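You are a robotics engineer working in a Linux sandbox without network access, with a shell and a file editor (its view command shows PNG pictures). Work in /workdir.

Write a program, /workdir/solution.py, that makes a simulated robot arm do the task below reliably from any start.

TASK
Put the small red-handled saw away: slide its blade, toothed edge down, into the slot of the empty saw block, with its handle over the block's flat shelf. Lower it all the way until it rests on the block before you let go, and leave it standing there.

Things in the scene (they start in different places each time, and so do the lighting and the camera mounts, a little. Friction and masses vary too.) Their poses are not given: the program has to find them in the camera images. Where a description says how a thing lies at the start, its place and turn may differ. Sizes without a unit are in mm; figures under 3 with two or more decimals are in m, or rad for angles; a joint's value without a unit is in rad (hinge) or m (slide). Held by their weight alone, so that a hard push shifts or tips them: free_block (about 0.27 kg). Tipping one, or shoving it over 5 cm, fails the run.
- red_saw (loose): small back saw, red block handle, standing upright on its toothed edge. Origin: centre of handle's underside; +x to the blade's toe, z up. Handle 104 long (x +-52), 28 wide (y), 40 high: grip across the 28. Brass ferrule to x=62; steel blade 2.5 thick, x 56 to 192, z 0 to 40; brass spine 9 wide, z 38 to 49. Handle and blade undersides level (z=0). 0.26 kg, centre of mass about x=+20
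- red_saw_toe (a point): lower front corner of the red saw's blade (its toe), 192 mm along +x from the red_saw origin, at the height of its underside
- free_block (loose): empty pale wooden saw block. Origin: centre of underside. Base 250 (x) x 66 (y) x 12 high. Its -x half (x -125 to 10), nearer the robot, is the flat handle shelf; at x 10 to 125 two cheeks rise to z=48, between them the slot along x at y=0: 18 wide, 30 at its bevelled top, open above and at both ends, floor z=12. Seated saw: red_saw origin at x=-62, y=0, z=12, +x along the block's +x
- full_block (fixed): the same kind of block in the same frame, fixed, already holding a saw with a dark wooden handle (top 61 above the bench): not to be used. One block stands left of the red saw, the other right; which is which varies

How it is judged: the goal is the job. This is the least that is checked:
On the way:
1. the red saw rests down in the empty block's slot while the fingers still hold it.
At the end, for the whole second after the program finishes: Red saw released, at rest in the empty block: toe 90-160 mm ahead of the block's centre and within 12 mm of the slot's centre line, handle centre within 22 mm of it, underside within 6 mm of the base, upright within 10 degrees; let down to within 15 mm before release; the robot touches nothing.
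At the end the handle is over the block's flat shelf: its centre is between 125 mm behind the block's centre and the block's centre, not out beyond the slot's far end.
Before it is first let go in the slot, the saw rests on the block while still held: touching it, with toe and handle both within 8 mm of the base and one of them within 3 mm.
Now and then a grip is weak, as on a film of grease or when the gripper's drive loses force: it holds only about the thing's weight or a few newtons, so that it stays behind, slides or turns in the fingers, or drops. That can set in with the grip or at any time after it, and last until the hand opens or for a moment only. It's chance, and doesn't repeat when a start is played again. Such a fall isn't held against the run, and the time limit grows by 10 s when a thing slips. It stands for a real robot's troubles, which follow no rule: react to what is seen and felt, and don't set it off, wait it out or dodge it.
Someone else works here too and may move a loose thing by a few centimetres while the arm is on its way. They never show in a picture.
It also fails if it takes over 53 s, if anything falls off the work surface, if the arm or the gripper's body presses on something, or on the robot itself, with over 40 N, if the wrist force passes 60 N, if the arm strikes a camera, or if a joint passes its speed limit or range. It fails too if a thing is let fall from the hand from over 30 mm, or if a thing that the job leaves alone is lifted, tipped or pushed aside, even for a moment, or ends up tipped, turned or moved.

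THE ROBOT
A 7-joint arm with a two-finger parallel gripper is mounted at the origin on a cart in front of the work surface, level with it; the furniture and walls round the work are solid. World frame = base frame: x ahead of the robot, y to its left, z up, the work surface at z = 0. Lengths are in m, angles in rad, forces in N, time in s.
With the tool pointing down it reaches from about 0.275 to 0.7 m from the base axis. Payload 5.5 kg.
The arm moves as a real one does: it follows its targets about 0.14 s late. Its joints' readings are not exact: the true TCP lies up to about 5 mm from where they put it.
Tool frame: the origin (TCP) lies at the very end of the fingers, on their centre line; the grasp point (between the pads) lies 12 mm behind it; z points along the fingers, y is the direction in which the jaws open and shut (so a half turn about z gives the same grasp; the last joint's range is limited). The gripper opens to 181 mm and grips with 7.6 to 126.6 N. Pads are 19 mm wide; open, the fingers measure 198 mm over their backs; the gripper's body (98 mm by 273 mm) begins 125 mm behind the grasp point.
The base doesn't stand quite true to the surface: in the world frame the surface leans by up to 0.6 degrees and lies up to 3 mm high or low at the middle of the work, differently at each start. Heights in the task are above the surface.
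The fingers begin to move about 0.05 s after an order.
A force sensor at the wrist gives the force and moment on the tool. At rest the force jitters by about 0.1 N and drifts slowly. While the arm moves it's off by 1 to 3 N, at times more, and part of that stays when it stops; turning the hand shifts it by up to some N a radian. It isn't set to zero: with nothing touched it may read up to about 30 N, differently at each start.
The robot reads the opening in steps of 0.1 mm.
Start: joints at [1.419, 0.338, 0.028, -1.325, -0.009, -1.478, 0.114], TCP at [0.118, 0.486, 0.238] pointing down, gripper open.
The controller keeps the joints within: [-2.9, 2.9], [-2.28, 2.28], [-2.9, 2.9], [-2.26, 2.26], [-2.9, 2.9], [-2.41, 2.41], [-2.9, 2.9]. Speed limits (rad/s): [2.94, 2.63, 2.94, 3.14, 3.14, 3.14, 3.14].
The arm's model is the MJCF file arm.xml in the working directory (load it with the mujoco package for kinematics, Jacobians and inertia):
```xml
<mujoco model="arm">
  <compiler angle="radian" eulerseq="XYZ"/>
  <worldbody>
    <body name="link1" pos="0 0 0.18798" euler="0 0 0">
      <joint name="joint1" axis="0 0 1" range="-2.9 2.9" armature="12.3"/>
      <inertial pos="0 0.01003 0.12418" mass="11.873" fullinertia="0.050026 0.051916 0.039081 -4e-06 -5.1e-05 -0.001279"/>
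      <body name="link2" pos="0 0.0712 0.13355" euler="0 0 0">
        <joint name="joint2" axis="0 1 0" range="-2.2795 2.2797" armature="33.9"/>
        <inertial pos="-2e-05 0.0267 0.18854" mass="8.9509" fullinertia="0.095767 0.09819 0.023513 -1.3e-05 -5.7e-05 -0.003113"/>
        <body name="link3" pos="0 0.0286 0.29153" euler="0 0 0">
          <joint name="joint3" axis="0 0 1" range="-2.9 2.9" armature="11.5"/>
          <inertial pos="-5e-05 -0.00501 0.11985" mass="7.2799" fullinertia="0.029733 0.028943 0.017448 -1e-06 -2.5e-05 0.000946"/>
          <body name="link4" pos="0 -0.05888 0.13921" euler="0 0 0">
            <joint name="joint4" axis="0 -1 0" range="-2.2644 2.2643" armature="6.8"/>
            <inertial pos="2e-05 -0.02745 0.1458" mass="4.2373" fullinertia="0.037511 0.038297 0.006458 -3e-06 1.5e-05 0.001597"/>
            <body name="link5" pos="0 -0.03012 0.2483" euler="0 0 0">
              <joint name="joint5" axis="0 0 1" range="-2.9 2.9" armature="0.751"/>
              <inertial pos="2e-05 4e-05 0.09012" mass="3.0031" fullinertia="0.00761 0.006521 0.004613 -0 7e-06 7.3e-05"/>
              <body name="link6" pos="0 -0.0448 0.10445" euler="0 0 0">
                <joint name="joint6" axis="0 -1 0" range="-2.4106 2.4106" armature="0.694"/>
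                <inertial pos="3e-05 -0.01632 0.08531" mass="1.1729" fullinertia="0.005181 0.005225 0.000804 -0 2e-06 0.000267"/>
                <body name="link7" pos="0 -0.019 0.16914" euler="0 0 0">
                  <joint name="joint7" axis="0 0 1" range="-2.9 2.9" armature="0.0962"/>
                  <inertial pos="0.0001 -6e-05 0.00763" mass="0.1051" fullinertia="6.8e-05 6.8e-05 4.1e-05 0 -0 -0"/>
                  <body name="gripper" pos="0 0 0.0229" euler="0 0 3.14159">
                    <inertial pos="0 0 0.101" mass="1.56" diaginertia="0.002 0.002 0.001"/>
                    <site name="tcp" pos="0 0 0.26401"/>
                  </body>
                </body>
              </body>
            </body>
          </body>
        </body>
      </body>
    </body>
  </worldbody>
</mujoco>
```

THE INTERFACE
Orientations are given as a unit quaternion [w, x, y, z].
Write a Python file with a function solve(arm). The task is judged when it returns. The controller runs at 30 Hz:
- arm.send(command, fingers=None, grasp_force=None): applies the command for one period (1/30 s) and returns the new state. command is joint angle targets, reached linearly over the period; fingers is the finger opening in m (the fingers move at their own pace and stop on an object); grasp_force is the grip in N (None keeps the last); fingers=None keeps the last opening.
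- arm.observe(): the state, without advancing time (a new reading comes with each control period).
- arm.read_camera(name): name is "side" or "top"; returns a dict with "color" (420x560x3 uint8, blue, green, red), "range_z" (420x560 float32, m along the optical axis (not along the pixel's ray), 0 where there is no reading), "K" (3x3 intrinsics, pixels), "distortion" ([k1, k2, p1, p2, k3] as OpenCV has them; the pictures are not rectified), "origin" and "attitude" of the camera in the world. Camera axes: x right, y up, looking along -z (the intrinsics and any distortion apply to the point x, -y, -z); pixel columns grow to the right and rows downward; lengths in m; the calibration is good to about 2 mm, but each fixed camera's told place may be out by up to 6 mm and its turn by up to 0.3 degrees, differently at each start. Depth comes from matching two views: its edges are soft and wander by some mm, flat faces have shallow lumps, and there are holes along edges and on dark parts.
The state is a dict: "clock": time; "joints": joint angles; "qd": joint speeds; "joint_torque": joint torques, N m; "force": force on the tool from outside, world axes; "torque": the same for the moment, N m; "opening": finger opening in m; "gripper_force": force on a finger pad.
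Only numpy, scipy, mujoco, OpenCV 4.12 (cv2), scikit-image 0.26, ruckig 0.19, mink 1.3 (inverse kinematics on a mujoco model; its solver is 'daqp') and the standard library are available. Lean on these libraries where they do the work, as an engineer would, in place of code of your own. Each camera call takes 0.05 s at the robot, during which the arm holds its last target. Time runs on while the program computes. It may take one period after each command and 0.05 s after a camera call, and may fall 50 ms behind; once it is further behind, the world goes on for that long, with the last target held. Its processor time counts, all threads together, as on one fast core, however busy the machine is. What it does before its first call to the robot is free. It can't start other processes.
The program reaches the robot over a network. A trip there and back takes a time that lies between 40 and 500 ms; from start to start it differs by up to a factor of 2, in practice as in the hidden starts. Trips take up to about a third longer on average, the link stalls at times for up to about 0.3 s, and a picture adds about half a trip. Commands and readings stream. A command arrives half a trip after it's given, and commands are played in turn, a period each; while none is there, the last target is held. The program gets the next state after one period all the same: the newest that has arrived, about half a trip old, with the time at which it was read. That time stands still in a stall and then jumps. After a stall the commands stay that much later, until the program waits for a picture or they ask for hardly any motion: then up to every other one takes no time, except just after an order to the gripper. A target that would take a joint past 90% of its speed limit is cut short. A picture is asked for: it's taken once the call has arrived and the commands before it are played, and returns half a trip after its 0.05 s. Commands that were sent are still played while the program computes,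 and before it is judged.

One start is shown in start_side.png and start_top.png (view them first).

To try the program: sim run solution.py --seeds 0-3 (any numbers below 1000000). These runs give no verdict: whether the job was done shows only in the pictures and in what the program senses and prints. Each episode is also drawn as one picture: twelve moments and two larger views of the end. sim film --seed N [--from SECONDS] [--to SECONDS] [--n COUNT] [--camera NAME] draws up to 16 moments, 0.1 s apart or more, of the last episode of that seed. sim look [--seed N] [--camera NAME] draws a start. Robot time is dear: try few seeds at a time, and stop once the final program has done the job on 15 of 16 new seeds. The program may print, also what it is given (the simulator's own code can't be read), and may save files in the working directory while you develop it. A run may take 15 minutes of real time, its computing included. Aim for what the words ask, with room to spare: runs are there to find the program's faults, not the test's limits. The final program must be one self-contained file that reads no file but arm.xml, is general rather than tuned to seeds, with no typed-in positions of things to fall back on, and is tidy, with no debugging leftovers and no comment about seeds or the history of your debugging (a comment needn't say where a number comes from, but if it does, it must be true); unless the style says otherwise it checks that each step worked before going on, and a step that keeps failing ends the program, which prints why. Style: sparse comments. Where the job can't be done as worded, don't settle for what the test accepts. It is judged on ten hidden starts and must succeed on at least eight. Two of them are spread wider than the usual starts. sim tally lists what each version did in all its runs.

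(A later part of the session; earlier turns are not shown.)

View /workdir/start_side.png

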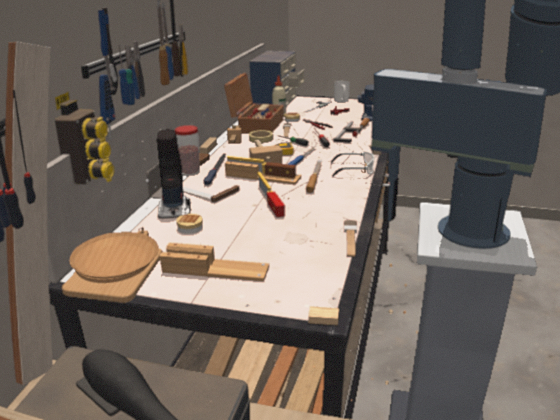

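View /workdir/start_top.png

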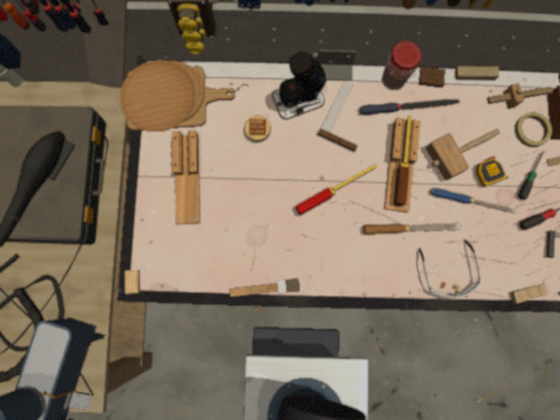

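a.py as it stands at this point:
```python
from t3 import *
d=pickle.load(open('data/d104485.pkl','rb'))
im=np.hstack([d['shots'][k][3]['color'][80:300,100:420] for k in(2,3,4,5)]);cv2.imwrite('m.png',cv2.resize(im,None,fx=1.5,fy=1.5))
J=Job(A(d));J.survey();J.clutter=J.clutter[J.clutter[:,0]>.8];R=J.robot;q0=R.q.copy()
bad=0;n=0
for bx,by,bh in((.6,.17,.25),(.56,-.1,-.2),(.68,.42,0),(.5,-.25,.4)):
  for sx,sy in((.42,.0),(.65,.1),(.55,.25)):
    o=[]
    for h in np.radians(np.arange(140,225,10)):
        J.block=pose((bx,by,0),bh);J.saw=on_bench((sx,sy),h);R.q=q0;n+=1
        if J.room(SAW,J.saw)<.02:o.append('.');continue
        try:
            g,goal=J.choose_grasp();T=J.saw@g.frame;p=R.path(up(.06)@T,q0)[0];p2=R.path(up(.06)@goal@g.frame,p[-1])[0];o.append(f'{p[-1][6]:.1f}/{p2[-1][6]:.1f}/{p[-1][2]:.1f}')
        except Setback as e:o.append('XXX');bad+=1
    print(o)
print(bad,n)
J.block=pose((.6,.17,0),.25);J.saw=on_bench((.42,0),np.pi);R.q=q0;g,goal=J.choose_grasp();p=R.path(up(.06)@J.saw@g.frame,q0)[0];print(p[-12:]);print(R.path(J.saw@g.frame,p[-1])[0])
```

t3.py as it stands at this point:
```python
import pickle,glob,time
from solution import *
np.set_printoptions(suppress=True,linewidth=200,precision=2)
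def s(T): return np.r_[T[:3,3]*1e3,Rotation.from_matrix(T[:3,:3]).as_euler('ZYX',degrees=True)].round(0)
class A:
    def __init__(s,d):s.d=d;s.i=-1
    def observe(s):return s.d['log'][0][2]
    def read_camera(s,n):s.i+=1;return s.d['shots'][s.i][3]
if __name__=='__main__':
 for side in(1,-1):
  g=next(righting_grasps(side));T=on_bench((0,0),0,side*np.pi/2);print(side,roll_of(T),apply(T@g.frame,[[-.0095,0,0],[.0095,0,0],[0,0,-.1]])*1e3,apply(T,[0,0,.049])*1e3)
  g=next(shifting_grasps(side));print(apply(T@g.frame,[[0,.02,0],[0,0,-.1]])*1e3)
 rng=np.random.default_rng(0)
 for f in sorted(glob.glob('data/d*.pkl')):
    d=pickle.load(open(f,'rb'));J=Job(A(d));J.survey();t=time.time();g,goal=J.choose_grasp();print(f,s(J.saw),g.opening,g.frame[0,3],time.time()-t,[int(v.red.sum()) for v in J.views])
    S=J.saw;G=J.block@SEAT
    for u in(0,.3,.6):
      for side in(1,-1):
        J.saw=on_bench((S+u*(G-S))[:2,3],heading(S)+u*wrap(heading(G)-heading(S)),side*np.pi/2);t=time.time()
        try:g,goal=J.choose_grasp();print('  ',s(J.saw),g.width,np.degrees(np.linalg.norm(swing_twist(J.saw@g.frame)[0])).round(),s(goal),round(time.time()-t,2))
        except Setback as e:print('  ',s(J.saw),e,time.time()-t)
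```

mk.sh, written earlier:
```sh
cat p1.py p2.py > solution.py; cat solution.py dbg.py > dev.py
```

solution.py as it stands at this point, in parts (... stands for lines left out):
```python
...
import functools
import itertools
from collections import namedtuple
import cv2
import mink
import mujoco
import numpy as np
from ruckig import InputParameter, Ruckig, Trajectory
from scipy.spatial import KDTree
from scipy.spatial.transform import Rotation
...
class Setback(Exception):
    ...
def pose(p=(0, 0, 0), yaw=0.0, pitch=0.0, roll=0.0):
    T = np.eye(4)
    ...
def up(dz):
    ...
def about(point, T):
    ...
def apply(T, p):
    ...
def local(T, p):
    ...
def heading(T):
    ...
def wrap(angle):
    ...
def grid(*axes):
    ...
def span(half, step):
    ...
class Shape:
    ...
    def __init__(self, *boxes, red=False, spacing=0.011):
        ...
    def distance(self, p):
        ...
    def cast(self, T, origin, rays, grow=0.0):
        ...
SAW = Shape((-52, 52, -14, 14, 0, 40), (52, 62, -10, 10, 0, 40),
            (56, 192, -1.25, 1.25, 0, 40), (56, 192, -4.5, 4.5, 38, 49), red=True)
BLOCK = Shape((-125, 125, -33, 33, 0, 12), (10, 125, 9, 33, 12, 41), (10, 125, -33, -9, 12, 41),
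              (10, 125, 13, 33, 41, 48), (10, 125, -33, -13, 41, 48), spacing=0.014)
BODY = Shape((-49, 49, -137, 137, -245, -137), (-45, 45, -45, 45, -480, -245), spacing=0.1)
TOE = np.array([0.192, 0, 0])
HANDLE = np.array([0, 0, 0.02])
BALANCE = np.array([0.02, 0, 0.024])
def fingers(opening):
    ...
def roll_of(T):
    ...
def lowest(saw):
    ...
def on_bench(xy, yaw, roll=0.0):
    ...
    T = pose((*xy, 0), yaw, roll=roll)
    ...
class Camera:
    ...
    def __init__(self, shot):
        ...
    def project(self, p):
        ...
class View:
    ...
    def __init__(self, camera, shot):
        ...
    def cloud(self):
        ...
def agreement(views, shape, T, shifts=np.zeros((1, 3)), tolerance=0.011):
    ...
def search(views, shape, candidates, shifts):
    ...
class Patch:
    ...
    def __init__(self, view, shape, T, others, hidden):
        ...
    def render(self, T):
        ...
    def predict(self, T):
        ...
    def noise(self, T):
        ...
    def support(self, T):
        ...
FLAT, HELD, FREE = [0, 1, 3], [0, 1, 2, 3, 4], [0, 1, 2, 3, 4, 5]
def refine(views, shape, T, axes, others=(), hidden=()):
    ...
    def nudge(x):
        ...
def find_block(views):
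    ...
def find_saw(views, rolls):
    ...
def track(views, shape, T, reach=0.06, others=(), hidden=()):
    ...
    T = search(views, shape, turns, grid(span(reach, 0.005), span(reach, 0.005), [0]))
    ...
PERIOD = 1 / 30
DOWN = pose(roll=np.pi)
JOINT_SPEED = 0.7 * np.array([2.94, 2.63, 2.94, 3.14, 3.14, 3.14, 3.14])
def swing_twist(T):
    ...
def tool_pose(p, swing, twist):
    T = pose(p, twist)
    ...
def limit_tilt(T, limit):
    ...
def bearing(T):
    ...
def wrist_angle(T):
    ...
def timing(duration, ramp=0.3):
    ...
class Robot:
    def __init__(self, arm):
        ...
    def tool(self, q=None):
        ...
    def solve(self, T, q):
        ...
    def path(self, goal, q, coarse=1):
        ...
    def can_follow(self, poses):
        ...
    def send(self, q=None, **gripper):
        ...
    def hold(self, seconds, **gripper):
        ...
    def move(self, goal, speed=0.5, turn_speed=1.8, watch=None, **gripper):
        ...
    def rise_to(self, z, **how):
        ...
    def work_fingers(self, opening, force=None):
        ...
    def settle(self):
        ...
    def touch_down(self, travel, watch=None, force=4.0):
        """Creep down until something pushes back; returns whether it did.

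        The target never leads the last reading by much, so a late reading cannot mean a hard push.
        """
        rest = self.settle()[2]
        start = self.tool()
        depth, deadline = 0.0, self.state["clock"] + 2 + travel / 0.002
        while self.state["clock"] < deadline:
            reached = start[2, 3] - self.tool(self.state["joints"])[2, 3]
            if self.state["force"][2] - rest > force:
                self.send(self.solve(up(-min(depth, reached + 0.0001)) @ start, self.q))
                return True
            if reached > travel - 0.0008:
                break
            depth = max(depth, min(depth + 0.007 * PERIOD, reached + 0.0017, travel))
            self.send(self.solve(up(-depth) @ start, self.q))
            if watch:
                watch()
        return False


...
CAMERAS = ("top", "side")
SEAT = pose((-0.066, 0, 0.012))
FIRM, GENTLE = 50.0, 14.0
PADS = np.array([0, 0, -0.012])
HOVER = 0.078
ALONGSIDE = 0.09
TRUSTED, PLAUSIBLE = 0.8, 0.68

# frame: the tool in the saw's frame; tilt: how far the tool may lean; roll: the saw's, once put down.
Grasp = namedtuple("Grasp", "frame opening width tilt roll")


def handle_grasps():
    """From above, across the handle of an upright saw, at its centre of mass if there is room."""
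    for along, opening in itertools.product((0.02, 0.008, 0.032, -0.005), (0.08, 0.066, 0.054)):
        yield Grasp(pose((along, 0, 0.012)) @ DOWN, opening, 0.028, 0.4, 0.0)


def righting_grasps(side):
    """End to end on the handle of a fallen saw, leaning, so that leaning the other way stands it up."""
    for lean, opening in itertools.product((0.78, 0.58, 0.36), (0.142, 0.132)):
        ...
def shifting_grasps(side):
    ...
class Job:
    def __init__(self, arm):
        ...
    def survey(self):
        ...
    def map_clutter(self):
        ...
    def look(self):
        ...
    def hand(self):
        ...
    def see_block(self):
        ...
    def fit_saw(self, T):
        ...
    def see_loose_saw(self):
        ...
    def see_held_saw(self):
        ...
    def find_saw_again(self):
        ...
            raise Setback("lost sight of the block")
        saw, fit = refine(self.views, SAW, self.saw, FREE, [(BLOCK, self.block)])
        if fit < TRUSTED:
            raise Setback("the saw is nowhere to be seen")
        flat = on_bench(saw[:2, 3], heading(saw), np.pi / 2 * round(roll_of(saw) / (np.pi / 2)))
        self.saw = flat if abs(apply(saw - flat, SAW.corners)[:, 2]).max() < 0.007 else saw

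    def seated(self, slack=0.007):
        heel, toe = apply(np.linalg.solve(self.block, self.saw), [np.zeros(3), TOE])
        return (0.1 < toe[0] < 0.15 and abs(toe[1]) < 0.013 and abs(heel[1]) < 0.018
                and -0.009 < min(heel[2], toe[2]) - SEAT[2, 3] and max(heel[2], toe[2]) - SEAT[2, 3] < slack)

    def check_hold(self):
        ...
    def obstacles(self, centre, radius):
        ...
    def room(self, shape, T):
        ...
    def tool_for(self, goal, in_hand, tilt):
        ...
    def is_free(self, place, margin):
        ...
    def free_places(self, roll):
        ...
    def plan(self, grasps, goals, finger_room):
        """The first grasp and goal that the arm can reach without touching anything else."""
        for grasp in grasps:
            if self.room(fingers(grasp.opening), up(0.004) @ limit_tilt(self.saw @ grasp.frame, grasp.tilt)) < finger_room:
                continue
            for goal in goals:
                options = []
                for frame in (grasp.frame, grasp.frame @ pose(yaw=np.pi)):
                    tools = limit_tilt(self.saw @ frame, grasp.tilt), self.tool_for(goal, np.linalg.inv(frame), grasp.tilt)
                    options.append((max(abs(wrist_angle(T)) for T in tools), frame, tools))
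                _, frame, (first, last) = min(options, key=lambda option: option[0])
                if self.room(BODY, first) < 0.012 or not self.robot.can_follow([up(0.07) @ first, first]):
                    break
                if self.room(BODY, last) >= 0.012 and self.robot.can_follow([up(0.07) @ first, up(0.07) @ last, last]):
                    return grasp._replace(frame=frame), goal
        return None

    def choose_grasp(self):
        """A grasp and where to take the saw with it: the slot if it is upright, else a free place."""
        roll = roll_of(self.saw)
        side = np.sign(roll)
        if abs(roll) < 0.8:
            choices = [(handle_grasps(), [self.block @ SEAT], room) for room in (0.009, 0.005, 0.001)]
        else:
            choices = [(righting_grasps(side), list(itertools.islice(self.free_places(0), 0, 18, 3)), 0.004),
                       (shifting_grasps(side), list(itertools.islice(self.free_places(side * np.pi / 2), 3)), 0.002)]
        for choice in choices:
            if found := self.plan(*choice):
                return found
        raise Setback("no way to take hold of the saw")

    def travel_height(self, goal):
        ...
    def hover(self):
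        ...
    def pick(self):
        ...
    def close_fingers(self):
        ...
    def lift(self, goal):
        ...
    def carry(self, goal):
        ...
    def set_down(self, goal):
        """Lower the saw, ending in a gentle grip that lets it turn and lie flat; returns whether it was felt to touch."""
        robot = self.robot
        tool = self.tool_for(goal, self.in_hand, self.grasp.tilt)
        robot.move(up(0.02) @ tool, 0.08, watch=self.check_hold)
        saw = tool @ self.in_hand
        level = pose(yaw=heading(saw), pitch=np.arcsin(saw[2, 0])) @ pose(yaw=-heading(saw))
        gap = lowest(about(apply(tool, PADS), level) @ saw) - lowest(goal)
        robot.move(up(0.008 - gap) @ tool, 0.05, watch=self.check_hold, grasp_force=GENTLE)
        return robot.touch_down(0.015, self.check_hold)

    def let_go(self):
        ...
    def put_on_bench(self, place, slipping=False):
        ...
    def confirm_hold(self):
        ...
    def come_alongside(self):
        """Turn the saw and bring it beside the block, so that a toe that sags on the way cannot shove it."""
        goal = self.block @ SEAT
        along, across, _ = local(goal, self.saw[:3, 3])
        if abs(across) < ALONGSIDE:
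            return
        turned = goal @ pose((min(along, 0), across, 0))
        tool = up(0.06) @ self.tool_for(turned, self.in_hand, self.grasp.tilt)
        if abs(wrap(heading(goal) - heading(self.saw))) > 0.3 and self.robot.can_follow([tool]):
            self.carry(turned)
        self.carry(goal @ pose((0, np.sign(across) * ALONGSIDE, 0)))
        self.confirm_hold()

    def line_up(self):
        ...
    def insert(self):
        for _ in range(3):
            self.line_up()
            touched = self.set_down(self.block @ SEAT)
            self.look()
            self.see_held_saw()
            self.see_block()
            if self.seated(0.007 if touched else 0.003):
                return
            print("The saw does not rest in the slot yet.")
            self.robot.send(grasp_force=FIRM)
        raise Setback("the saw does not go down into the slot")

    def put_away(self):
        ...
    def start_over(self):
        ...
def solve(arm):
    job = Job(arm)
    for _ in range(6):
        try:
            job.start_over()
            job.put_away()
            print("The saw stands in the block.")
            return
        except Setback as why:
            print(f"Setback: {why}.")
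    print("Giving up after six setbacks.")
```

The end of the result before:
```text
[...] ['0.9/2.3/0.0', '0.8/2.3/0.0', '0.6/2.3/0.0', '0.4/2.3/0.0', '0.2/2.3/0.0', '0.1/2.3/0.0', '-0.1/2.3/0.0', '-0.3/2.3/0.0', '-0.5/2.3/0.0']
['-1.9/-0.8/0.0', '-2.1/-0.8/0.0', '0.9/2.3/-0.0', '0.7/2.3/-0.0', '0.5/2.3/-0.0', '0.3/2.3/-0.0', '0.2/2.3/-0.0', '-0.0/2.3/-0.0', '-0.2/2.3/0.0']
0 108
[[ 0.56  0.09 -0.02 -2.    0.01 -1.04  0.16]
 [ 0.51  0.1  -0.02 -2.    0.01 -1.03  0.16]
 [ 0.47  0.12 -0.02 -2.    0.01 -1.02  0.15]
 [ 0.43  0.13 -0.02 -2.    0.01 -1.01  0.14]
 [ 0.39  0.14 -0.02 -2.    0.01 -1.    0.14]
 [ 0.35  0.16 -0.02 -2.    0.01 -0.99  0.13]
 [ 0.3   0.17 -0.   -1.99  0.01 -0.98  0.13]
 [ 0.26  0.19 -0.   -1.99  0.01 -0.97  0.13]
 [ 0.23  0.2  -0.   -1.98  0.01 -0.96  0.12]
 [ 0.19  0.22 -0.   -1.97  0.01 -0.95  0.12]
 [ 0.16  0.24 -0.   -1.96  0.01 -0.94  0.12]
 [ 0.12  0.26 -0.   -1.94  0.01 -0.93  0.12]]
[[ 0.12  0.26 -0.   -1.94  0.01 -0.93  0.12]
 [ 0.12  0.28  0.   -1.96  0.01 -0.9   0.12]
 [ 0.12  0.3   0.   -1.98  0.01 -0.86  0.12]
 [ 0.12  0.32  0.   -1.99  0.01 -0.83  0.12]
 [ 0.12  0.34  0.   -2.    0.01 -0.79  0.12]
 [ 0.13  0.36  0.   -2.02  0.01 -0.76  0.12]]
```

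```bash
cd /workdir; python - <<'E'
s=open('p2.py').read()
def rep(a,b):
    global s
    assert s.count(a)==1,a
    s=s.replace(a,b)
rep("options.append((max(abs(wrist_angle(T)) for T in tools), frame, tools))","options.append((max(abs(wrist_angle(tools[0])), 1.1 * abs(wrist_angle(tools[1]))), frame, tools))")
rep('''        tool = up(0.06) @ self.tool_for(turned, self.in_hand, self.grasp.tilt)
        if abs(wrap(heading(goal) - heading(self.saw))) > 0.3 and self.robot.can_follow([tool]):
''','''        tool = up(0.06) @ self.tool_for(turned, self.in_hand, self.grasp.tilt)
        unwinds = abs(wrist_angle(tool) - wrist_angle(self.tool_for(goal, self.in_hand, self.grasp.tilt))) > np.pi
        if abs(wrap(heading(goal) - heading(self.saw))) > 0.3 and not unwinds and self.robot.can_follow([tool]):
''')
rep("robot.touch_down(0.015, self.check_hold)","robot.touch_down(0.024, self.check_hold)")
rep("if self.seated(0.007 if touched else 0.003):","if touched and self.seated():")
rep("def seated(self, slack=0.007):","def seated(self):")
rep("and -0.009 < min(heel[2], toe[2]) - SEAT[2, 3] and max(heel[2], toe[2]) - SEAT[2, 3] < slack)","and all(-0.01 < end[2] - SEAT[2, 3] < 0.007 for end in (heel, toe)))")
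rep('''        depth, deadline = 0.0,''','''        depth, pushed, deadline = 0.0, set(),''')
rep('''            if self.state["force"][2] - rest > force:
''','''            pushed = pushed | {self.state["clock"]} if self.state["force"][2] - rest > force else set()
            if len(pushed) > 1:
''')
rep('''def handle_grasps():
    """From above, across the handle of an upright saw, at its centre of mass if there is room."""
    for along, opening in itertools.product((0.02, 0.008, 0.032, -0.005), (0.08, 0.066, 0.054)):
        yield Grasp(pose((along, 0, 0.012)) @ DOWN, opening, 0.028, 0.4, 0.0)''','''def handle_grasps(offsets):
    """From above, across the handle of an upright saw, at some offsets from its centre of mass."""
    for offset, opening in itertools.product(offsets, (0.1, 0.08, 0.066, 0.054)):
        yield Grasp(pose((BALANCE[0] + offset, 0, 0.012)) @ DOWN, opening, 0.028, 0.4, 0.0)''')
rep('''            choices = [(handle_grasps(), [self.block @ SEAT], room) for room in (0.009, 0.005, 0.001)]
''','''            near, far = (0, -0.01, 0.01), (0, -0.012, 0.012, -0.025, -0.04)
            choices = [(handle_grasps(offsets), [self.block @ SEAT], room)
                       for offsets, room in (((0,), 0.025), ((0,), 0.017), (near, 0.011), (far, 0.006), (far, 0.001))]
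''')
rep('''            if self.room(fingers(grasp.opening), up(0.004) @ limit_tilt(self.saw @ grasp.frame, grasp.tilt)) < finger_room:
''','''            outside = self.room(fingers(grasp.opening), up(0.004) @ limit_tilt(self.saw @ grasp.frame, grasp.tilt))
            if min(outside, (grasp.opening - grasp.width) / 2) < finger_room:
''')
rep('''            print("The saw stands in the block.")
''','''            x, y, z = 1000 * local(job.block, apply(job.saw, TOE))
            print(f"The saw stands in the block, its toe seen at x={x:.0f}, y={y:.0f}, z={z:.0f} mm in the block's frame.")
''')
open('p2.py','w').write(s)
E
sh mk.sh; python a.py | sed -n 1,13p | tail -7; python t3.py | grep data; cat solution.py | sed -n '/^# Motion/,$p'; awk 'length>120' solution.py
```

```text
['-2.3/0.7/0.0', '-2.5/0.7/0.0', '-2.7/0.7/0.0', '0.3/-2.5/-0.0', '0.1/-2.5/-0.0', '-0.1/-2.5/-0.0', '2.9/0.7/-0.1', '2.7/0.7/-0.0', '2.5/0.7/-0.0']
['-2.2/0.7/0.0', '-2.4/0.7/0.0', '-2.6/0.7/0.0', '0.4/-2.5/0.0', '0.2/-2.5/0.0', '0.1/-2.5/0.0', '-0.1/-2.5/0.0', '2.8/0.7/-0.0', '2.7/0.7/-0.0']
['-1.9/0.7/0.0', '-2.1/0.7/0.0', '-2.3/0.7/0.0', '-2.4/0.7/0.0', '-2.6/0.7/0.0', '0.3/-2.5/-0.0', '0.2/-2.5/-0.0', '-0.0/-2.5/0.0', '-0.2/-2.5/0.0']
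['-2.3/-0.8/0.0', '0.7/2.3/-0.0', '0.5/2.3/-0.0', '0.3/2.3/-0.0', '0.1/2.3/-0.0', '-0.1/2.3/-0.0', '-0.2/2.3/-0.0', '-0.4/2.3/-0.0', '2.5/-0.8/-0.0']
['-2.2/-0.8/0.0', '0.8/2.3/0.0', '0.6/2.3/0.0', '0.4/2.3/0.0', '0.2/2.3/0.0', '0.1/2.3/0.0', '-0.1/2.3/0.0', '-0.3/2.3/0.0', '-0.5/2.3/0.0']
['-1.9/-0.8/0.0', '-2.1/-0.8/0.0', '-2.3/-0.8/0.0', '0.7/2.3/-0.0', '0.5/2.3/-0.0', '0.3/2.3/-0.0', '0.2/2.3/-0.0', '-0.0/2.3/-0.0', '-0.2/2.3/0.0']
2 108
data/d104485.pkl [521.  44.  -0. 105.   0.   0.] 0.1 0.02 0.016045093536376953 [1558, 608]
data/d105611.pkl [ 686.   -3.    0. -117.    0.    0.] 0.08 0.02 0.020405054092407227 [1796, 872]
data/d106652.pkl [426. -88.   0.  20.   0.   0.] 0.066 0.02 0.022066593170166016 [1626, 483]
data/d107531.pkl [431.  29.   0. -53.   0.   0.] 0.1 0.02 0.014971017837524414 [1727, 803]
data/d107574.pkl [575.  24.  -0. 147.   0.   0.] 0.1 0.02 0.018480539321899414 [1866, 807]
data/d109011.pkl [ 592. -104.    0.   71.    0.    0.] 0.1 0.02 0.0176849365234375 [1882, 650]
data/d109716.pkl [430.  53.   0.   3.   0.   0.] 0.1 0.02 0.01595616340637207 [1816, 977]
data/d81150.pkl [630. -56.   0. 104.   0.   0.] 0.1 0.02 0.021986007690429688 [1672, 563]
data/d85778.pkl [430. -79.   0.  71.   0.   0.] 0.1 0.02 0.01564812660217285 [1558, 703]
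data/d89182.pkl [ 673.  159.    0. -147.    0.    0.] 0.1 0.02 0.022267580032348633 [1599, 1017]
data/d91548.pkl [605.  82.   0. 106.   0.   0.] 0.1 0.02 0.01524662971496582 [1852, 668]
data/d95242.pkl [481. 140.   0. -82.   0.   0.] 0.1 0.02 0.015614986419677734 [1867, 728]
data/d96639.pkl [507.   8.   0.  -4.   0.   0.] 0.1 0.02 0.015140056610107422 [1781, 931]
data/d97987.pkl [484. 172.   0.  22.   0.   0.] 0.1 0.02 0.013021230697631836 [1804, 561]
# Motion

PERIOD = 1 / 30
DOWN = pose(roll=np.pi)
JOINT_SPEED = 0.7 * np.array([2.94, 2.63, 2.94, 3.14, 3.14, 3.14, 3.14])


def swing_twist(T):
    """Split a tool pose into its heading and, in that heading's frame, its tilt as a rotation vector."""
    swing = np.cross([0, 0, -1], T[:3, 2]) / np.sinc(np.arccos(np.clip(-T[2, 2], -1, 1)) / np.pi)
    twist = heading(Rotation.from_rotvec(-swing).as_matrix() @ T[:3, :3])
    return local(pose(yaw=twist), swing), twist


def tool_pose(p, swing, twist):
    T = pose(p, twist)
    T[:3, :3] = T[:3, :3] @ Rotation.from_rotvec(swing).as_matrix()
    return T @ DOWN


def limit_tilt(T, limit):
    swing, twist = swing_twist(T)
    return tool_pose(T[:3, 3], swing * min(1, limit / max(np.linalg.norm(swing), 1e-9)), twist)


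def bearing(T):
    return np.arctan2(T[1, 3], T[0, 3])


def wrist_angle(T):
    """About where the last joint stands for a tool pose."""
    return wrap(bearing(T) - swing_twist(T)[1])


def timing(duration, ramp=0.3):
    """Progress from 0 to 1, one value a period, for a path that takes `duration` at full speed."""
    plan, trajectory = InputParameter(1), Trajectory(1)
    plan.target_position = [max(duration, 1e-3)]
    plan.max_velocity, plan.max_acceleration, plan.max_jerk = [1.0], [1 / ramp], [2 / ramp ** 2]
    Ruckig(1).calculate(plan, trajectory)
    times = np.linspace(0, trajectory.duration, int(trajectory.duration / PERIOD) + 2)[1:]
    return [trajectory.at_time(t)[0][0] / plan.target_position[0] for t in times]


class Robot:
    def __init__(self, arm):
        model = mujoco.MjModel.from_xml_path("arm.xml")
        self.kinematics = mink.Configuration(model)
        self.reach = mink.FrameTask("tcp", "site", position_cost=1.0, orientation_cost=0.5, lm_damping=0.01)
        self.elbow = mink.PostureTask(model, cost=[0, 0, 0.003, 0, 0, 0, 0])
        self.elbow.set_target(np.zeros(7))
        self.limits = [mink.ConfigurationLimit(model, min_distance_from_limits=0.03)]
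        self.arm = arm
        self.state = arm.observe()
        self.q = np.array(self.state["joints"])
        self.bench = np.eye(4)

    def tool(self, q=None):
        self.kinematics.update(self.q if q is None else q)
        return np.linalg.solve(self.bench, self.kinematics.get_transform_frame_to_world("tcp", "site").as_matrix())

    def solve(self, T, q):
        self.kinematics.update(q)
        self.reach.set_target(mink.SE3.from_matrix(self.bench @ T))
        for _ in range(20):
            step = mink.solve_ik(self.kinematics, [self.reach, self.elbow], 1.0, "daqp", 1e-8, limits=self.limits)
            self.kinematics.integrate_inplace(step, 1.0)
            if abs(self.reach.compute_error(self.kinematics)).max() < 1e-4:
                return self.kinematics.q.copy()
        raise Setback("the arm cannot reach there")

    def path(self, goal, q, coarse=1):
        """Joint angles along a straight tool path, turning the way that the last joint allows."""
        start = self.tool(q)
        (swing0, twist0), (swing1, twist1) = swing_twist(start), swing_twist(goal)
        turn = q[6] + bearing(goal) - bearing(start)
        turn -= wrap(turn - (twist1 - twist0))
        distance = np.linalg.norm(goal[:3, 3] - start[:3, 3])
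        angle = np.hypot(turn, np.linalg.norm(swing1 - swing0))
        joints = [q]
        for u in np.linspace(0, 1, int(max(distance / 0.015, angle / 0.06) / coarse) + 2)[1:]:
            T = tool_pose(start[:3, 3] + u * (goal - start)[:3, 3], swing0 + u * (swing1 - swing0), twist0 + u * turn)
            joints.append(self.solve(T, joints[-1]))
        return np.array(joints), distance, angle

    def can_follow(self, poses):
        q = self.q
        try:
            for T in poses:
                q = self.path(T, q, coarse=4)[0][-1]
        except Setback:
            return False
        return True

    def send(self, q=None, **gripper):
        if q is not None:
            self.q = q
        self.state = self.arm.send(self.q, **gripper)

    def hold(self, seconds, **gripper):
        for _ in range(round(seconds / PERIOD)):
            self.send(**gripper)

    def move(self, goal, speed=0.5, turn_speed=1.8, watch=None, **gripper):
        joints, distance, angle = self.path(goal, self.q)
        steps = len(joints) - 1
        duration = max(distance / speed, angle / turn_speed, (abs(np.diff(joints, axis=0)) / JOINT_SPEED).max() * steps)
        for u in timing(duration):
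            self.send(np.array([np.interp(u * steps, np.arange(steps + 1), column) for column in joints.T]), **gripper)
            if watch:
                watch()

    def rise_to(self, z, **how):
        T = self.tool()
        if T[2, 3] < z - 0.002:
            self.move(up(z - T[2, 3]) @ T, **how)

    def work_fingers(self, opening, force=None):
        """Order an opening and wait until the fingers have moved and stopped."""
        began = self.state["clock"]
        seen = [(began, self.state["opening"])]
        while self.state["clock"] < began + 2.5:
            self.send(fingers=opening, grasp_force=force)
            now, gap = self.state["clock"], self.state["opening"]
            seen.append((now, gap))
            earlier = [g for t, g in seen if t < now - 0.12]
            moved = abs(gap - seen[0][1]) > 0.002
            if abs(gap - opening) < 0.002 or moved and earlier and abs(gap - earlier[-1]) < 0.0003:
                break
        return self.state["opening"]

    def settle(self):
        """Wait until the readings show the arm at its target, and return the force at rest."""
        for _ in range(40):
            if np.linalg.norm((self.tool(self.state["joints"]) - self.tool())[:3, 3]) < 0.0008:
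                break
            self.send()
        forces = []
        for _ in range(4):
            self.send()
            forces.append(self.state["force"])
        return np.median(forces, axis=0)

    def touch_down(self, travel, watch=None, force=4.0):
        """Creep down until something pushes back; returns whether it did.

        The target never leads the last reading by much, so a late reading cannot mean a hard push.
        """
        rest = self.settle()[2]
        start = self.tool()
        depth, pushed, deadline = 0.0, set(), self.state["clock"] + 2 + travel / 0.002
        while self.state["clock"] < deadline:
            reached = start[2, 3] - self.tool(self.state["joints"])[2, 3]
            pushed = pushed | {self.state["clock"]} if self.state["force"][2] - rest > force else set()
            if len(pushed) > 1:
                self.send(self.solve(up(-min(depth, reached + 0.0001)) @ start, self.q))
                return True
            if reached > travel - 0.0008:
                break
            depth = max(depth, min(depth + 0.007 * PERIOD, reached + 0.0017, travel))
            self.send(self.solve(up(-depth) @ start, self.q))
            if watch:
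                watch()
        return False


# The job

CAMERAS = ("top", "side")
SEAT = pose((-0.066, 0, 0.012))
FIRM, GENTLE = 50.0, 14.0
PADS = np.array([0, 0, -0.012])
HOVER = 0.078
ALONGSIDE = 0.09
TRUSTED, PLAUSIBLE = 0.8, 0.68

# frame: the tool in the saw's frame; tilt: how far the tool may lean; roll: the saw's, once put down.
Grasp = namedtuple("Grasp", "frame opening width tilt roll")


def handle_grasps(offsets):
    """From above, across the handle of an upright saw, at some offsets from its centre of mass."""
    for offset, opening in itertools.product(offsets, (0.1, 0.08, 0.066, 0.054)):
        yield Grasp(pose((BALANCE[0] + offset, 0, 0.012)) @ DOWN, opening, 0.028, 0.4, 0.0)


def righting_grasps(side):
    """End to end on the handle of a fallen saw, leaning, so that leaning the other way stands it up."""
    for lean, opening in itertools.product((0.78, 0.58, 0.36), (0.142, 0.132)):
        corner = np.array([0.005, side * 0.003, 0.024])
        frame = pose(corner, roll=-side * (np.pi / 2 - lean)) @ pose((0, side * 0.0095, 0), np.pi / 2) @ DOWN
        yield Grasp(frame, opening, 0.114, 0.96, 0.0)


def shifting_grasps(side):
    """From above, across the handle of a fallen saw, to lay it where it can be righted."""
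    for along, opening in itertools.product((0.02, 0.0, -0.02), (0.08, 0.064)):
        yield Grasp(pose((along, -side * 0.002, 0.02), roll=-side * np.pi / 2) @ DOWN, opening, 0.04, 0.4, side * np.pi / 2)


class Job:
    def __init__(self, arm):
        self.arm, self.robot = arm, Robot(arm)
        self.park = self.robot.tool()
        self.cameras = self.views = self.clutter = self.surface = None
        self.block = self.saw = self.grasp = self.in_hand = None

    # Seeing

    def survey(self):
        """Find block and saw, bring the two cameras to agree on them, and note all else as clutter."""
        shots = [self.arm.read_camera(name) for name in CAMERAS]
        self.cameras = top, side = [Camera(shot) for shot in shots]
        self.views = [View(camera, shot) for camera, shot in zip(self.cameras, shots)]
        lean = np.eye(4)
        lean[:3, :3] = Rotation.from_matrix([top.lean[:3, :3], side.lean[:3, :3]]).mean().as_matrix()
        self.robot.bench = about(top.middle, lean)

        block, fit = find_block(self.views)
        if fit < TRUSTED:
            raise Setback("no empty saw block in sight")
        saw = find_saw(self.views, [0])
        saw, fit = track(self.views[:1], SAW, on_bench(saw[:2, 3], heading(saw)), 0.012)
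        if fit < TRUSTED:
            raise Setback("no red saw in sight")
        offsets = []
        for shape, T in ((BLOCK, block), (SAW, saw)):
            other, fit = track(self.views[1:], shape, T, 0.02)
            if fit > TRUSTED:
                offsets.append(apply(other - T, shape.points.mean(0)))
        half = np.mean(offsets, axis=0) / 2 if offsets else np.zeros(3)
        top.T[:3, 3] += half
        side.T[:3, 3] -= half
        self.block, self.saw = pose(half) @ block, pose(half) @ saw
        self.map_clutter()

    def map_clutter(self):
        p = self.views[0].cloud()[0]
        p = p[(p[:, 2] < 0.3) & (np.linalg.norm(p[:, :2] - self.park[:2, 3], axis=1) > 0.17)]
        self.surface = KDTree(p[abs(p[:, 2]) < 0.006, :2][::5])
        p = p[p[:, 2] > 0.007]
        for shape, T in ((BLOCK, self.block), (SAW, self.saw)):
            p = p[shape.distance(local(T, p)) > 0.018]
        p = p[::2][KDTree(p).query(p[::2], k=[9])[0][:, 0] < 0.008]
        tall = p[p[:, 2] > 0.1][::2]
        self.clutter = np.vstack([p, tall * [1, 1, 0.75], tall * [1, 1, 0.5]])

    def look(self):
        self.robot.hold(0.17)
        self.views = [View(camera, self.arm.read_camera(name)) for camera, name in zip(self.cameras, CAMERAS)]
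        self.robot.send()

    def hand(self):
        tool = self.robot.tool()
        return [(fingers(round(self.robot.state["opening"], 3)), tool), (BODY, tool)]

    def see_block(self):
        """Follow the block, which may have been moved; returns whether it was seen."""
        hidden = self.hand() + [(SAW, self.saw)]
        block, fit = refine(self.views, BLOCK, self.block, FLAT, hidden=hidden)
        moved, moved_fit = track(self.views, BLOCK, self.block, 0.07, hidden=hidden)
        if max(fit, moved_fit) < TRUSTED:
            return False
        self.block = moved if moved_fit > fit + 0.005 else block
        return True

    def fit_saw(self, T):
        T = search(self.views, SAW, [T], grid(*[span(0.008, 0.004)] * 3))
        return refine(self.views, SAW, T, HELD, [(BLOCK, self.block)], self.hand())

    def see_loose_saw(self):
        """Follow the saw, which may have been moved; returns by how much."""
        if abs(lowest(self.saw)) < 1e-5 and abs(self.saw[2, 0]) < 1e-5:
            saw, fit = track(self.views, SAW, self.saw, 0.06, [(BLOCK, self.block)], self.hand())
        else:
            saw, fit = self.fit_saw(self.saw)
        if fit < TRUSTED:
            raise Setback("lost sight of the saw")
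        shift = np.linalg.norm(apply(saw - self.saw, BALANCE))
        self.saw = saw
        return shift

    def see_held_saw(self):
        """Measure how the saw lies in the hand; returns whether it has slipped."""
        self.check_hold()
        tool = self.robot.tool()
        expected = tool @ self.in_hand
        pivot = local(expected, apply(tool, PADS))
        turns = [expected @ about(pivot, pose(pitch=a)) for a in span(1.5, 0.075)]
        shifts = grid(span(0.016, 0.004), span(0.012, 0.004), np.arange(-0.028, 0.01, 0.004))
        rough = search(self.views, SAW, turns, apply(pose(yaw=heading(expected)), shifts))
        saw, fit = max((self.fit_saw(T) for T in (expected, rough)), key=lambda found: found[1])
< truncated lines 314-315 >
...etback("the saw is not seen in the hand")
        self.saw = saw
        change = np.linalg.solve(expected, saw)
        pitch, sink = np.arctan2(-change[2, 0], change[0, 0]), -apply(saw - expected, pivot)[2]
        # For small changes of pitch and height the joints are a better witness than the cameras.
        if abs(pitch) < 0.045:
            saw = saw @ about(SAW.points.mean(0), pose(pitch=-pitch))
            if abs(sink) < 0.005:
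                saw = up(-apply(saw - expected, pivot)[2]) @ saw
        self.in_hand = np.linalg.solve(tool, saw)
        return abs(pitch) > 0.09 or sink > 0.008

    def find_saw_again(self):
        self.robot.rise_to(0.13)
        self.robot.move(self.park, fingers=0.08)
        self.look()
        self.saw = find_saw(self.views, span(np.pi / 2, np.pi / 8))
        if not self.see_block():
            raise Setback("lost sight of the block")
        saw, fit = refine(self.views, SAW, self.saw, FREE, [(BLOCK, self.block)])
        if fit < TRUSTED:
            raise Setback("the saw is nowhere to be seen")
        flat = on_bench(saw[:2, 3], heading(saw), np.pi / 2 * round(roll_of(saw) / (np.pi / 2)))
        self.saw = flat if abs(apply(saw - flat, SAW.corners)[:, 2]).max() < 0.007 else saw

    def seated(self):
        heel, toe = apply(np.linalg.solve(self.block, self.saw), [np.zeros(3), TOE])
        return (0.1 < toe[0] < 0.15 and abs(toe[1]) < 0.013 and abs(heel[1]) < 0.018
                and all(-0.01 < end[2] - SEAT[2, 3] < 0.007 for end in (heel, toe)))

    def check_hold(self):
        if self.robot.state["opening"] < 0.8 * self.grasp.width:
            self.in_hand = None
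            raise Setback("the saw slipped out of the fingers")

    # Planning

    def obstacles(self, centre, radius):
        p = np.vstack([self.clutter, apply(self.block, BLOCK.points)])
        return p[np.linalg.norm(p[:, :2] - centre[:2], axis=1) < radius]

    def room(self, shape, T):
        """Distance from a shape to the nearest obstacle, up to 30 mm."""
        p = local(T, self.obstacles(T[:3, 3], 0.45))
        p = p[((p > shape.lo.min(0) - 0.03) & (p < shape.hi.max(0) + 0.03)).all(1)]
        return shape.distance(p).min(initial=0.03)

    def tool_for(self, goal, in_hand, tilt):
        """Tool pose that brings the held saw to the goal, as nearly as the tool may lean."""
        tool = limit_tilt(goal @ np.linalg.inv(in_hand), tilt)
        saw = tool @ in_hand
        return pose((*apply(goal - saw, BALANCE)[:2], lowest(goal) - lowest(saw))) @ tool

    def is_free(self, place, margin):
        """Whether there is bench under this pose of the saw, and room for it and the fingers."""
        return (self.surface.query(apply(place, [[-0.08, 0, 0], TOE])[:, :2])[0].max() < 0.02
                and self.room(SAW, place) > margin
                and self.room(fingers(0.06), pose(apply(place, BALANCE) * [1, 1, 0.5], heading(place)) @ DOWN) > margin)

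    def free_places(self, roll):
        """Free poses on the bench in easy reach, near the saw and turned about like the block."""
        shifts = sorted(grid(span(0.16, 0.04), span(0.2, 0.04)), key=np.linalg.norm)
        for shift, turn in itertools.product(shifts, (0, 0.4, -0.4)):
            T = on_bench(self.saw[:2, 3] + shift, heading(self.block) + turn, roll)
            if 0.42 < np.linalg.norm(T[:2, 3]) < 0.6 and self.is_free(T, 0.028):
                yield T

    def plan(self, grasps, goals, finger_room):
        """The first grasp and goal that the arm can reach without touching anything else."""
        for grasp in grasps:
            outside = self.room(fingers(grasp.opening), up(0.004) @ limit_tilt(self.saw @ grasp.frame, grasp.tilt))
            if min(outside, (grasp.opening - grasp.width) / 2) < finger_room:
                continue
            for goal in goals:
                options = []
                for frame in (grasp.frame, grasp.frame @ pose(yaw=np.pi)):
                    tools = limit_tilt(self.saw @ frame, grasp.tilt), self.tool_for(goal, np.linalg.inv(frame), grasp.tilt)
                    options.append((max(abs(wrist_angle(tools[0])), 1.1 * abs(wrist_angle(tools[1]))), frame, tools))
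                _, frame, (first, last) = min(options, key=lambda option: option[0])
                if self.room(BODY, first) < 0.012 or not self.robot.can_follow([up(0.07) @ first, first]):
                    break
                if self.room(BODY, last) >= 0.012 and self.robot.can_follow([up(0.07) @ first, up(0.07) @ last, last]):
                    return grasp._replace(frame=frame), goal
        return None

    def choose_grasp(self):
        """A grasp and where to take the saw with it: the slot if it is upright, else a free place."""
        roll = roll_of(self.saw)
        side = np.sign(roll)
        if abs(roll) < 0.8:
            near, far = (0, -0.01, 0.01), (0, -0.012, 0.012, -0.025, -0.04)
            choices = [(handle_grasps(offsets), [self.block @ SEAT], room)
                       for offsets, room in (((0,), 0.025), ((0,), 0.017), (near, 0.011), (far, 0.006), (far, 0.001))]
        else:
            choices = [(righting_grasps(side), list(itertools.islice(self.free_places(0), 0, 18, 3)), 0.004),
                       (shifting_grasps(side), list(itertools.islice(self.free_places(side * np.pi / 2), 3)), 0.002)]
        for choice in choices:
            if found := self.plan(*choice):
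                return found
        raise Setback("no way to take hold of the saw")

    def travel_height(self, goal):
        """Height of the saw's underside that clears all on its way to the goal."""
        height = 0.05
        for q in self.robot.path(up(height) @ self.tool_for(goal, self.in_hand, self.grasp.tilt), self.robot.q, 3)[0]:
            saw = self.robot.tool(q) @ self.in_hand
            p = local(pose(saw[:3, 3] * [1, 1, 0], heading(saw)), self.obstacles(saw[:3, 3], 0.21))
            height = p[(p[:, 0] > -0.075) & (abs(p[:, 1]) < 0.035), 2].max(initial=height)
        return height + 0.016

    # Handling

    def hover(self):
        """Go above the saw, ready to grasp; returns the tool pose for that and where the saw is to go."""
        self.grasp, goal = self.choose_grasp()
        tool = limit_tilt(self.saw @ self.grasp.frame, self.grasp.tilt)
        height = max(HOVER, apply(self.saw, SAW.corners)[:, 2].max() + 0.02)
        self.robot.rise_to(height)
        self.robot.move(up(height - tool[2, 3]) @ tool, fingers=self.grasp.opening)
        return tool, goal

    def pick(self):
        """Take hold of the saw; returns where it is to go."""
        robot = self.robot
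        self.hover()
        for _ in range(4):
            self.look()
            shift = self.see_loose_saw()
            self.see_block()
            tool, goal = self.hover()
            if shift < 0.012:
                break
        else:
            raise Setback("the saw does not stay put")
        if self.grasp.width > 0.1:
            # One fingertip has only the ferrule to hold: find the blade by touch and stay just above it.
            robot.move(up(0.008) @ tool, speed=0.1)
            if not robot.touch_down(0.017, force=2.5):
                raise Setback("the fingertip did not find the blade")
            robot.move(up(0.0015) @ robot.tool())
        else:
            robot.move(tool, speed=0.12)
        self.close_fingers()
        self.in_hand = np.linalg.inv(self.grasp.frame)
        return goal

    def close_fingers(self):
        """Grip, and grip anew if the handle sits askew or the drive is weak."""
        robot, width = self.robot, self.grasp.width
        robot.hold(0.1)
        for tries_left in (2, 1, 0):
            gap = robot.work_fingers(0.0, FIRM)
            if not 0.85 * width < gap < width + 0.012:
                raise Setback(f"the fingers closed to {gap * 1000:.0f} mm, not on the handle")
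            square = gap < 1.025 * width or tries_left < 2
            if square and robot.state["gripper_force"] > FIRM / 2:
                return
            robot.work_fingers(gap + 0.016)
        raise Setback("the gripper does not grip")

    def lift(self, goal):
        """Lift the saw clear of all on the way to the goal; returns the height."""
        height, tool = self.travel_height(goal), self.robot.tool()
        self.robot.rise_to(tool[2, 3] + height - lowest(tool @ self.in_hand), speed=0.15, watch=self.check_hold)
        return height

    def carry(self, goal):
        height = self.lift(goal)
        tool = self.tool_for(goal, self.in_hand, self.grasp.tilt)
        self.robot.move(up(height - lowest(goal)) @ tool, 0.22, 1.2, self.check_hold)

    def set_down(self, goal):
        """Lower the saw, ending in a gentle grip that lets it turn and lie flat; returns whether it was felt to touch."""
        robot = self.robot
        tool = self.tool_for(goal, self.in_hand, self.grasp.tilt)
        robot.move(up(0.02) @ tool, 0.08, watch=self.check_hold)
        saw = tool @ self.in_hand
        level = pose(yaw=heading(saw), pitch=np.arcsin(saw[2, 0])) @ pose(yaw=-heading(saw))
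        gap = lowest(about(apply(tool, PADS), level) @ saw) - lowest(goal)
        robot.move(up(0.008 - gap) @ tool, 0.05, watch=self.check_hold, grasp_force=GENTLE)
        return robot.touch_down(0.024, self.check_hold)

    def let_go(self):
        robot = self.robot
        self.in_hand = None
        opening = robot.state["opening"] + 0.026
        if robot.work_fingers(opening) < opening - 0.015:
            raise Setback("the fingers did not open")
        robot.move(robot.tool() @ up(-0.065), speed=0.15)

    def put_on_bench(self, place, slipping=False):
        for _ in range(3):
            self.carry(place)
            if self.set_down(place) and not slipping:
                break
            self.look()
            self.see_held_saw()
            if lowest(self.saw) < 0.008 and abs(self.saw[2, 0]) < 0.08:
                break
            self.robot.send(grasp_force=FIRM)
        else:
            raise Setback("the saw does not come to rest on the bench")
        self.let_go()
        self.saw = place

    def confirm_hold(self):
        self.look()
        if self.see_held_saw():
            raise Setback("the saw slips in the fingers")
        self.see_block()

    def come_alongside(self):
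        """Turn the saw and bring it beside the block, so that a toe that sags on the way cannot shove it."""
        goal = self.block @ SEAT
        along, across, _ = local(goal, self.saw[:3, 3])
        if abs(across) < ALONGSIDE:
            return
        turned = goal @ pose((min(along, 0), across, 0))
        tool = up(0.06) @ self.tool_for(turned, self.in_hand, self.grasp.tilt)
        unwinds = abs(wrist_angle(tool) - wrist_angle(self.tool_for(goal, self.in_hand, self.grasp.tilt))) > np.pi
        if abs(wrap(heading(goal) - heading(self.saw))) > 0.3 and not unwinds and self.robot.can_follow([tool]):
            self.carry(turned)
        self.carry(goal @ pose((0, np.sign(across) * ALONGSIDE, 0)))
        self.confirm_hold()

    def line_up(self):
        """Bring the blade over the slot, as the cameras see the two."""
        for _ in range(4):
            self.carry(self.block @ SEAT)
            self.look()
            self.see_held_saw()
            if not self.see_block():
                raise Setback("lost sight of the block")
            target = self.tool_for(self.block @ SEAT, self.in_hand, self.grasp.tilt) @ self.in_hand
            if abs(apply(target - self.saw, [np.zeros(3), TOE])[:, :2]).max() < 0.013:
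                return self.carry(self.block @ SEAT)
        raise Setback("the blade does not line up with the slot")

    def insert(self):
        for _ in range(3):
            self.line_up()
            touched = self.set_down(self.block @ SEAT)
            self.look()
            self.see_held_saw()
            self.see_block()
            if touched and self.seated():
                return
            print("The saw does not rest in the slot yet.")
            self.robot.send(grasp_force=FIRM)
        raise Setback("the saw does not go down into the slot")

    def put_away(self):
        for _ in range(3):
            upright = abs(roll_of(self.saw)) < 0.8
            goal = self.pick()
            if upright:
                break
            print("The saw has fallen over; righting it.")
            self.put_on_bench(goal)
        else:
            raise Setback("the saw cannot be stood up")
        self.lift(self.saw)
        as_grasped = self.in_hand
        self.confirm_hold()
        self.in_hand = as_grasped
        self.come_alongside()
        self.insert()
        self.let_go()
        self.look()
        self.saw, fit = self.fit_saw(self.saw)
        if fit < TRUSTED or not self.seated():
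            raise Setback("the saw did not stay seated")

    def start_over(self):
        """Get to an empty hand and a known saw."""
        if self.block is None:
            self.survey()
        elif self.in_hand is not None:
            self.saw = self.robot.tool() @ self.in_hand
            below = on_bench(self.saw[:2, 3], heading(self.saw), self.grasp.roll)
            place = below if self.is_free(below, 0.012) else next(self.free_places(self.grasp.roll), None)
            if place is None:
                raise Setback("no room to put the saw down")
            self.put_on_bench(place, slipping=True)
        else:
            if self.robot.state["gripper_force"] > 1 and self.robot.state["opening"] > 0.002:
                self.let_go()
            self.find_saw_again()


def solve(arm):
    job = Job(arm)
    for _ in range(6):
        try:
            job.start_over()
            job.put_away()
            x, y, z = 1000 * local(job.block, apply(job.saw, TOE))
            print(f"The saw stands in the block, its toe seen at x={x:.0f}, y={y:.0f}, z={z:.0f} mm in the block's frame.")
            return
        except Setback as why:
            print(f"Setback: {why}.")
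    print("Giving up after six setbacks.")
            candidates.append(pose(middle - [0, 0, 0.016], np.arctan2(y, x) + turn, -np.arcsin(z), roll) @ pose(-HANDLE))
        yield Grasp(pose((along, -side * 0.002, 0.02), roll=-side * np.pi / 2) @ DOWN, opening, 0.04, 0.4, side * np.pi / 2)
                    tools = limit_tilt(self.saw @ frame, grasp.tilt), self.tool_for(goal, np.linalg.inv(frame), grasp.tilt)
        """Lower the saw, ending in a gentle grip that lets it turn and lie flat; returns whether it was felt to touch."""
            print(f"The saw stands in the block, its toe seen at x={x:.0f}, y={y:.0f}, z={z:.0f} mm in the block's frame.")
Traceback (most recent call last):
  File "/workdir/a.py", line 17, in <module>
    J.block=pose((.6,.17,0),.25);J.saw=on_bench((.42,0),np.pi);R.q=q0;g,goal=J.choose_grasp();p=R.path(up(.06)@J.saw@g.frame,q0)[0];print(p[-12:]);print(R.path(J.saw@g.frame,p[-1])[0])
                                                                             ~~~~~~~~~~~~~~^^
  File "/workdir/solution.py", line 717, in choose_grasp
    raise Setback("no way to take hold of the saw")
solution.Setback: no way to take hold of the saw
```

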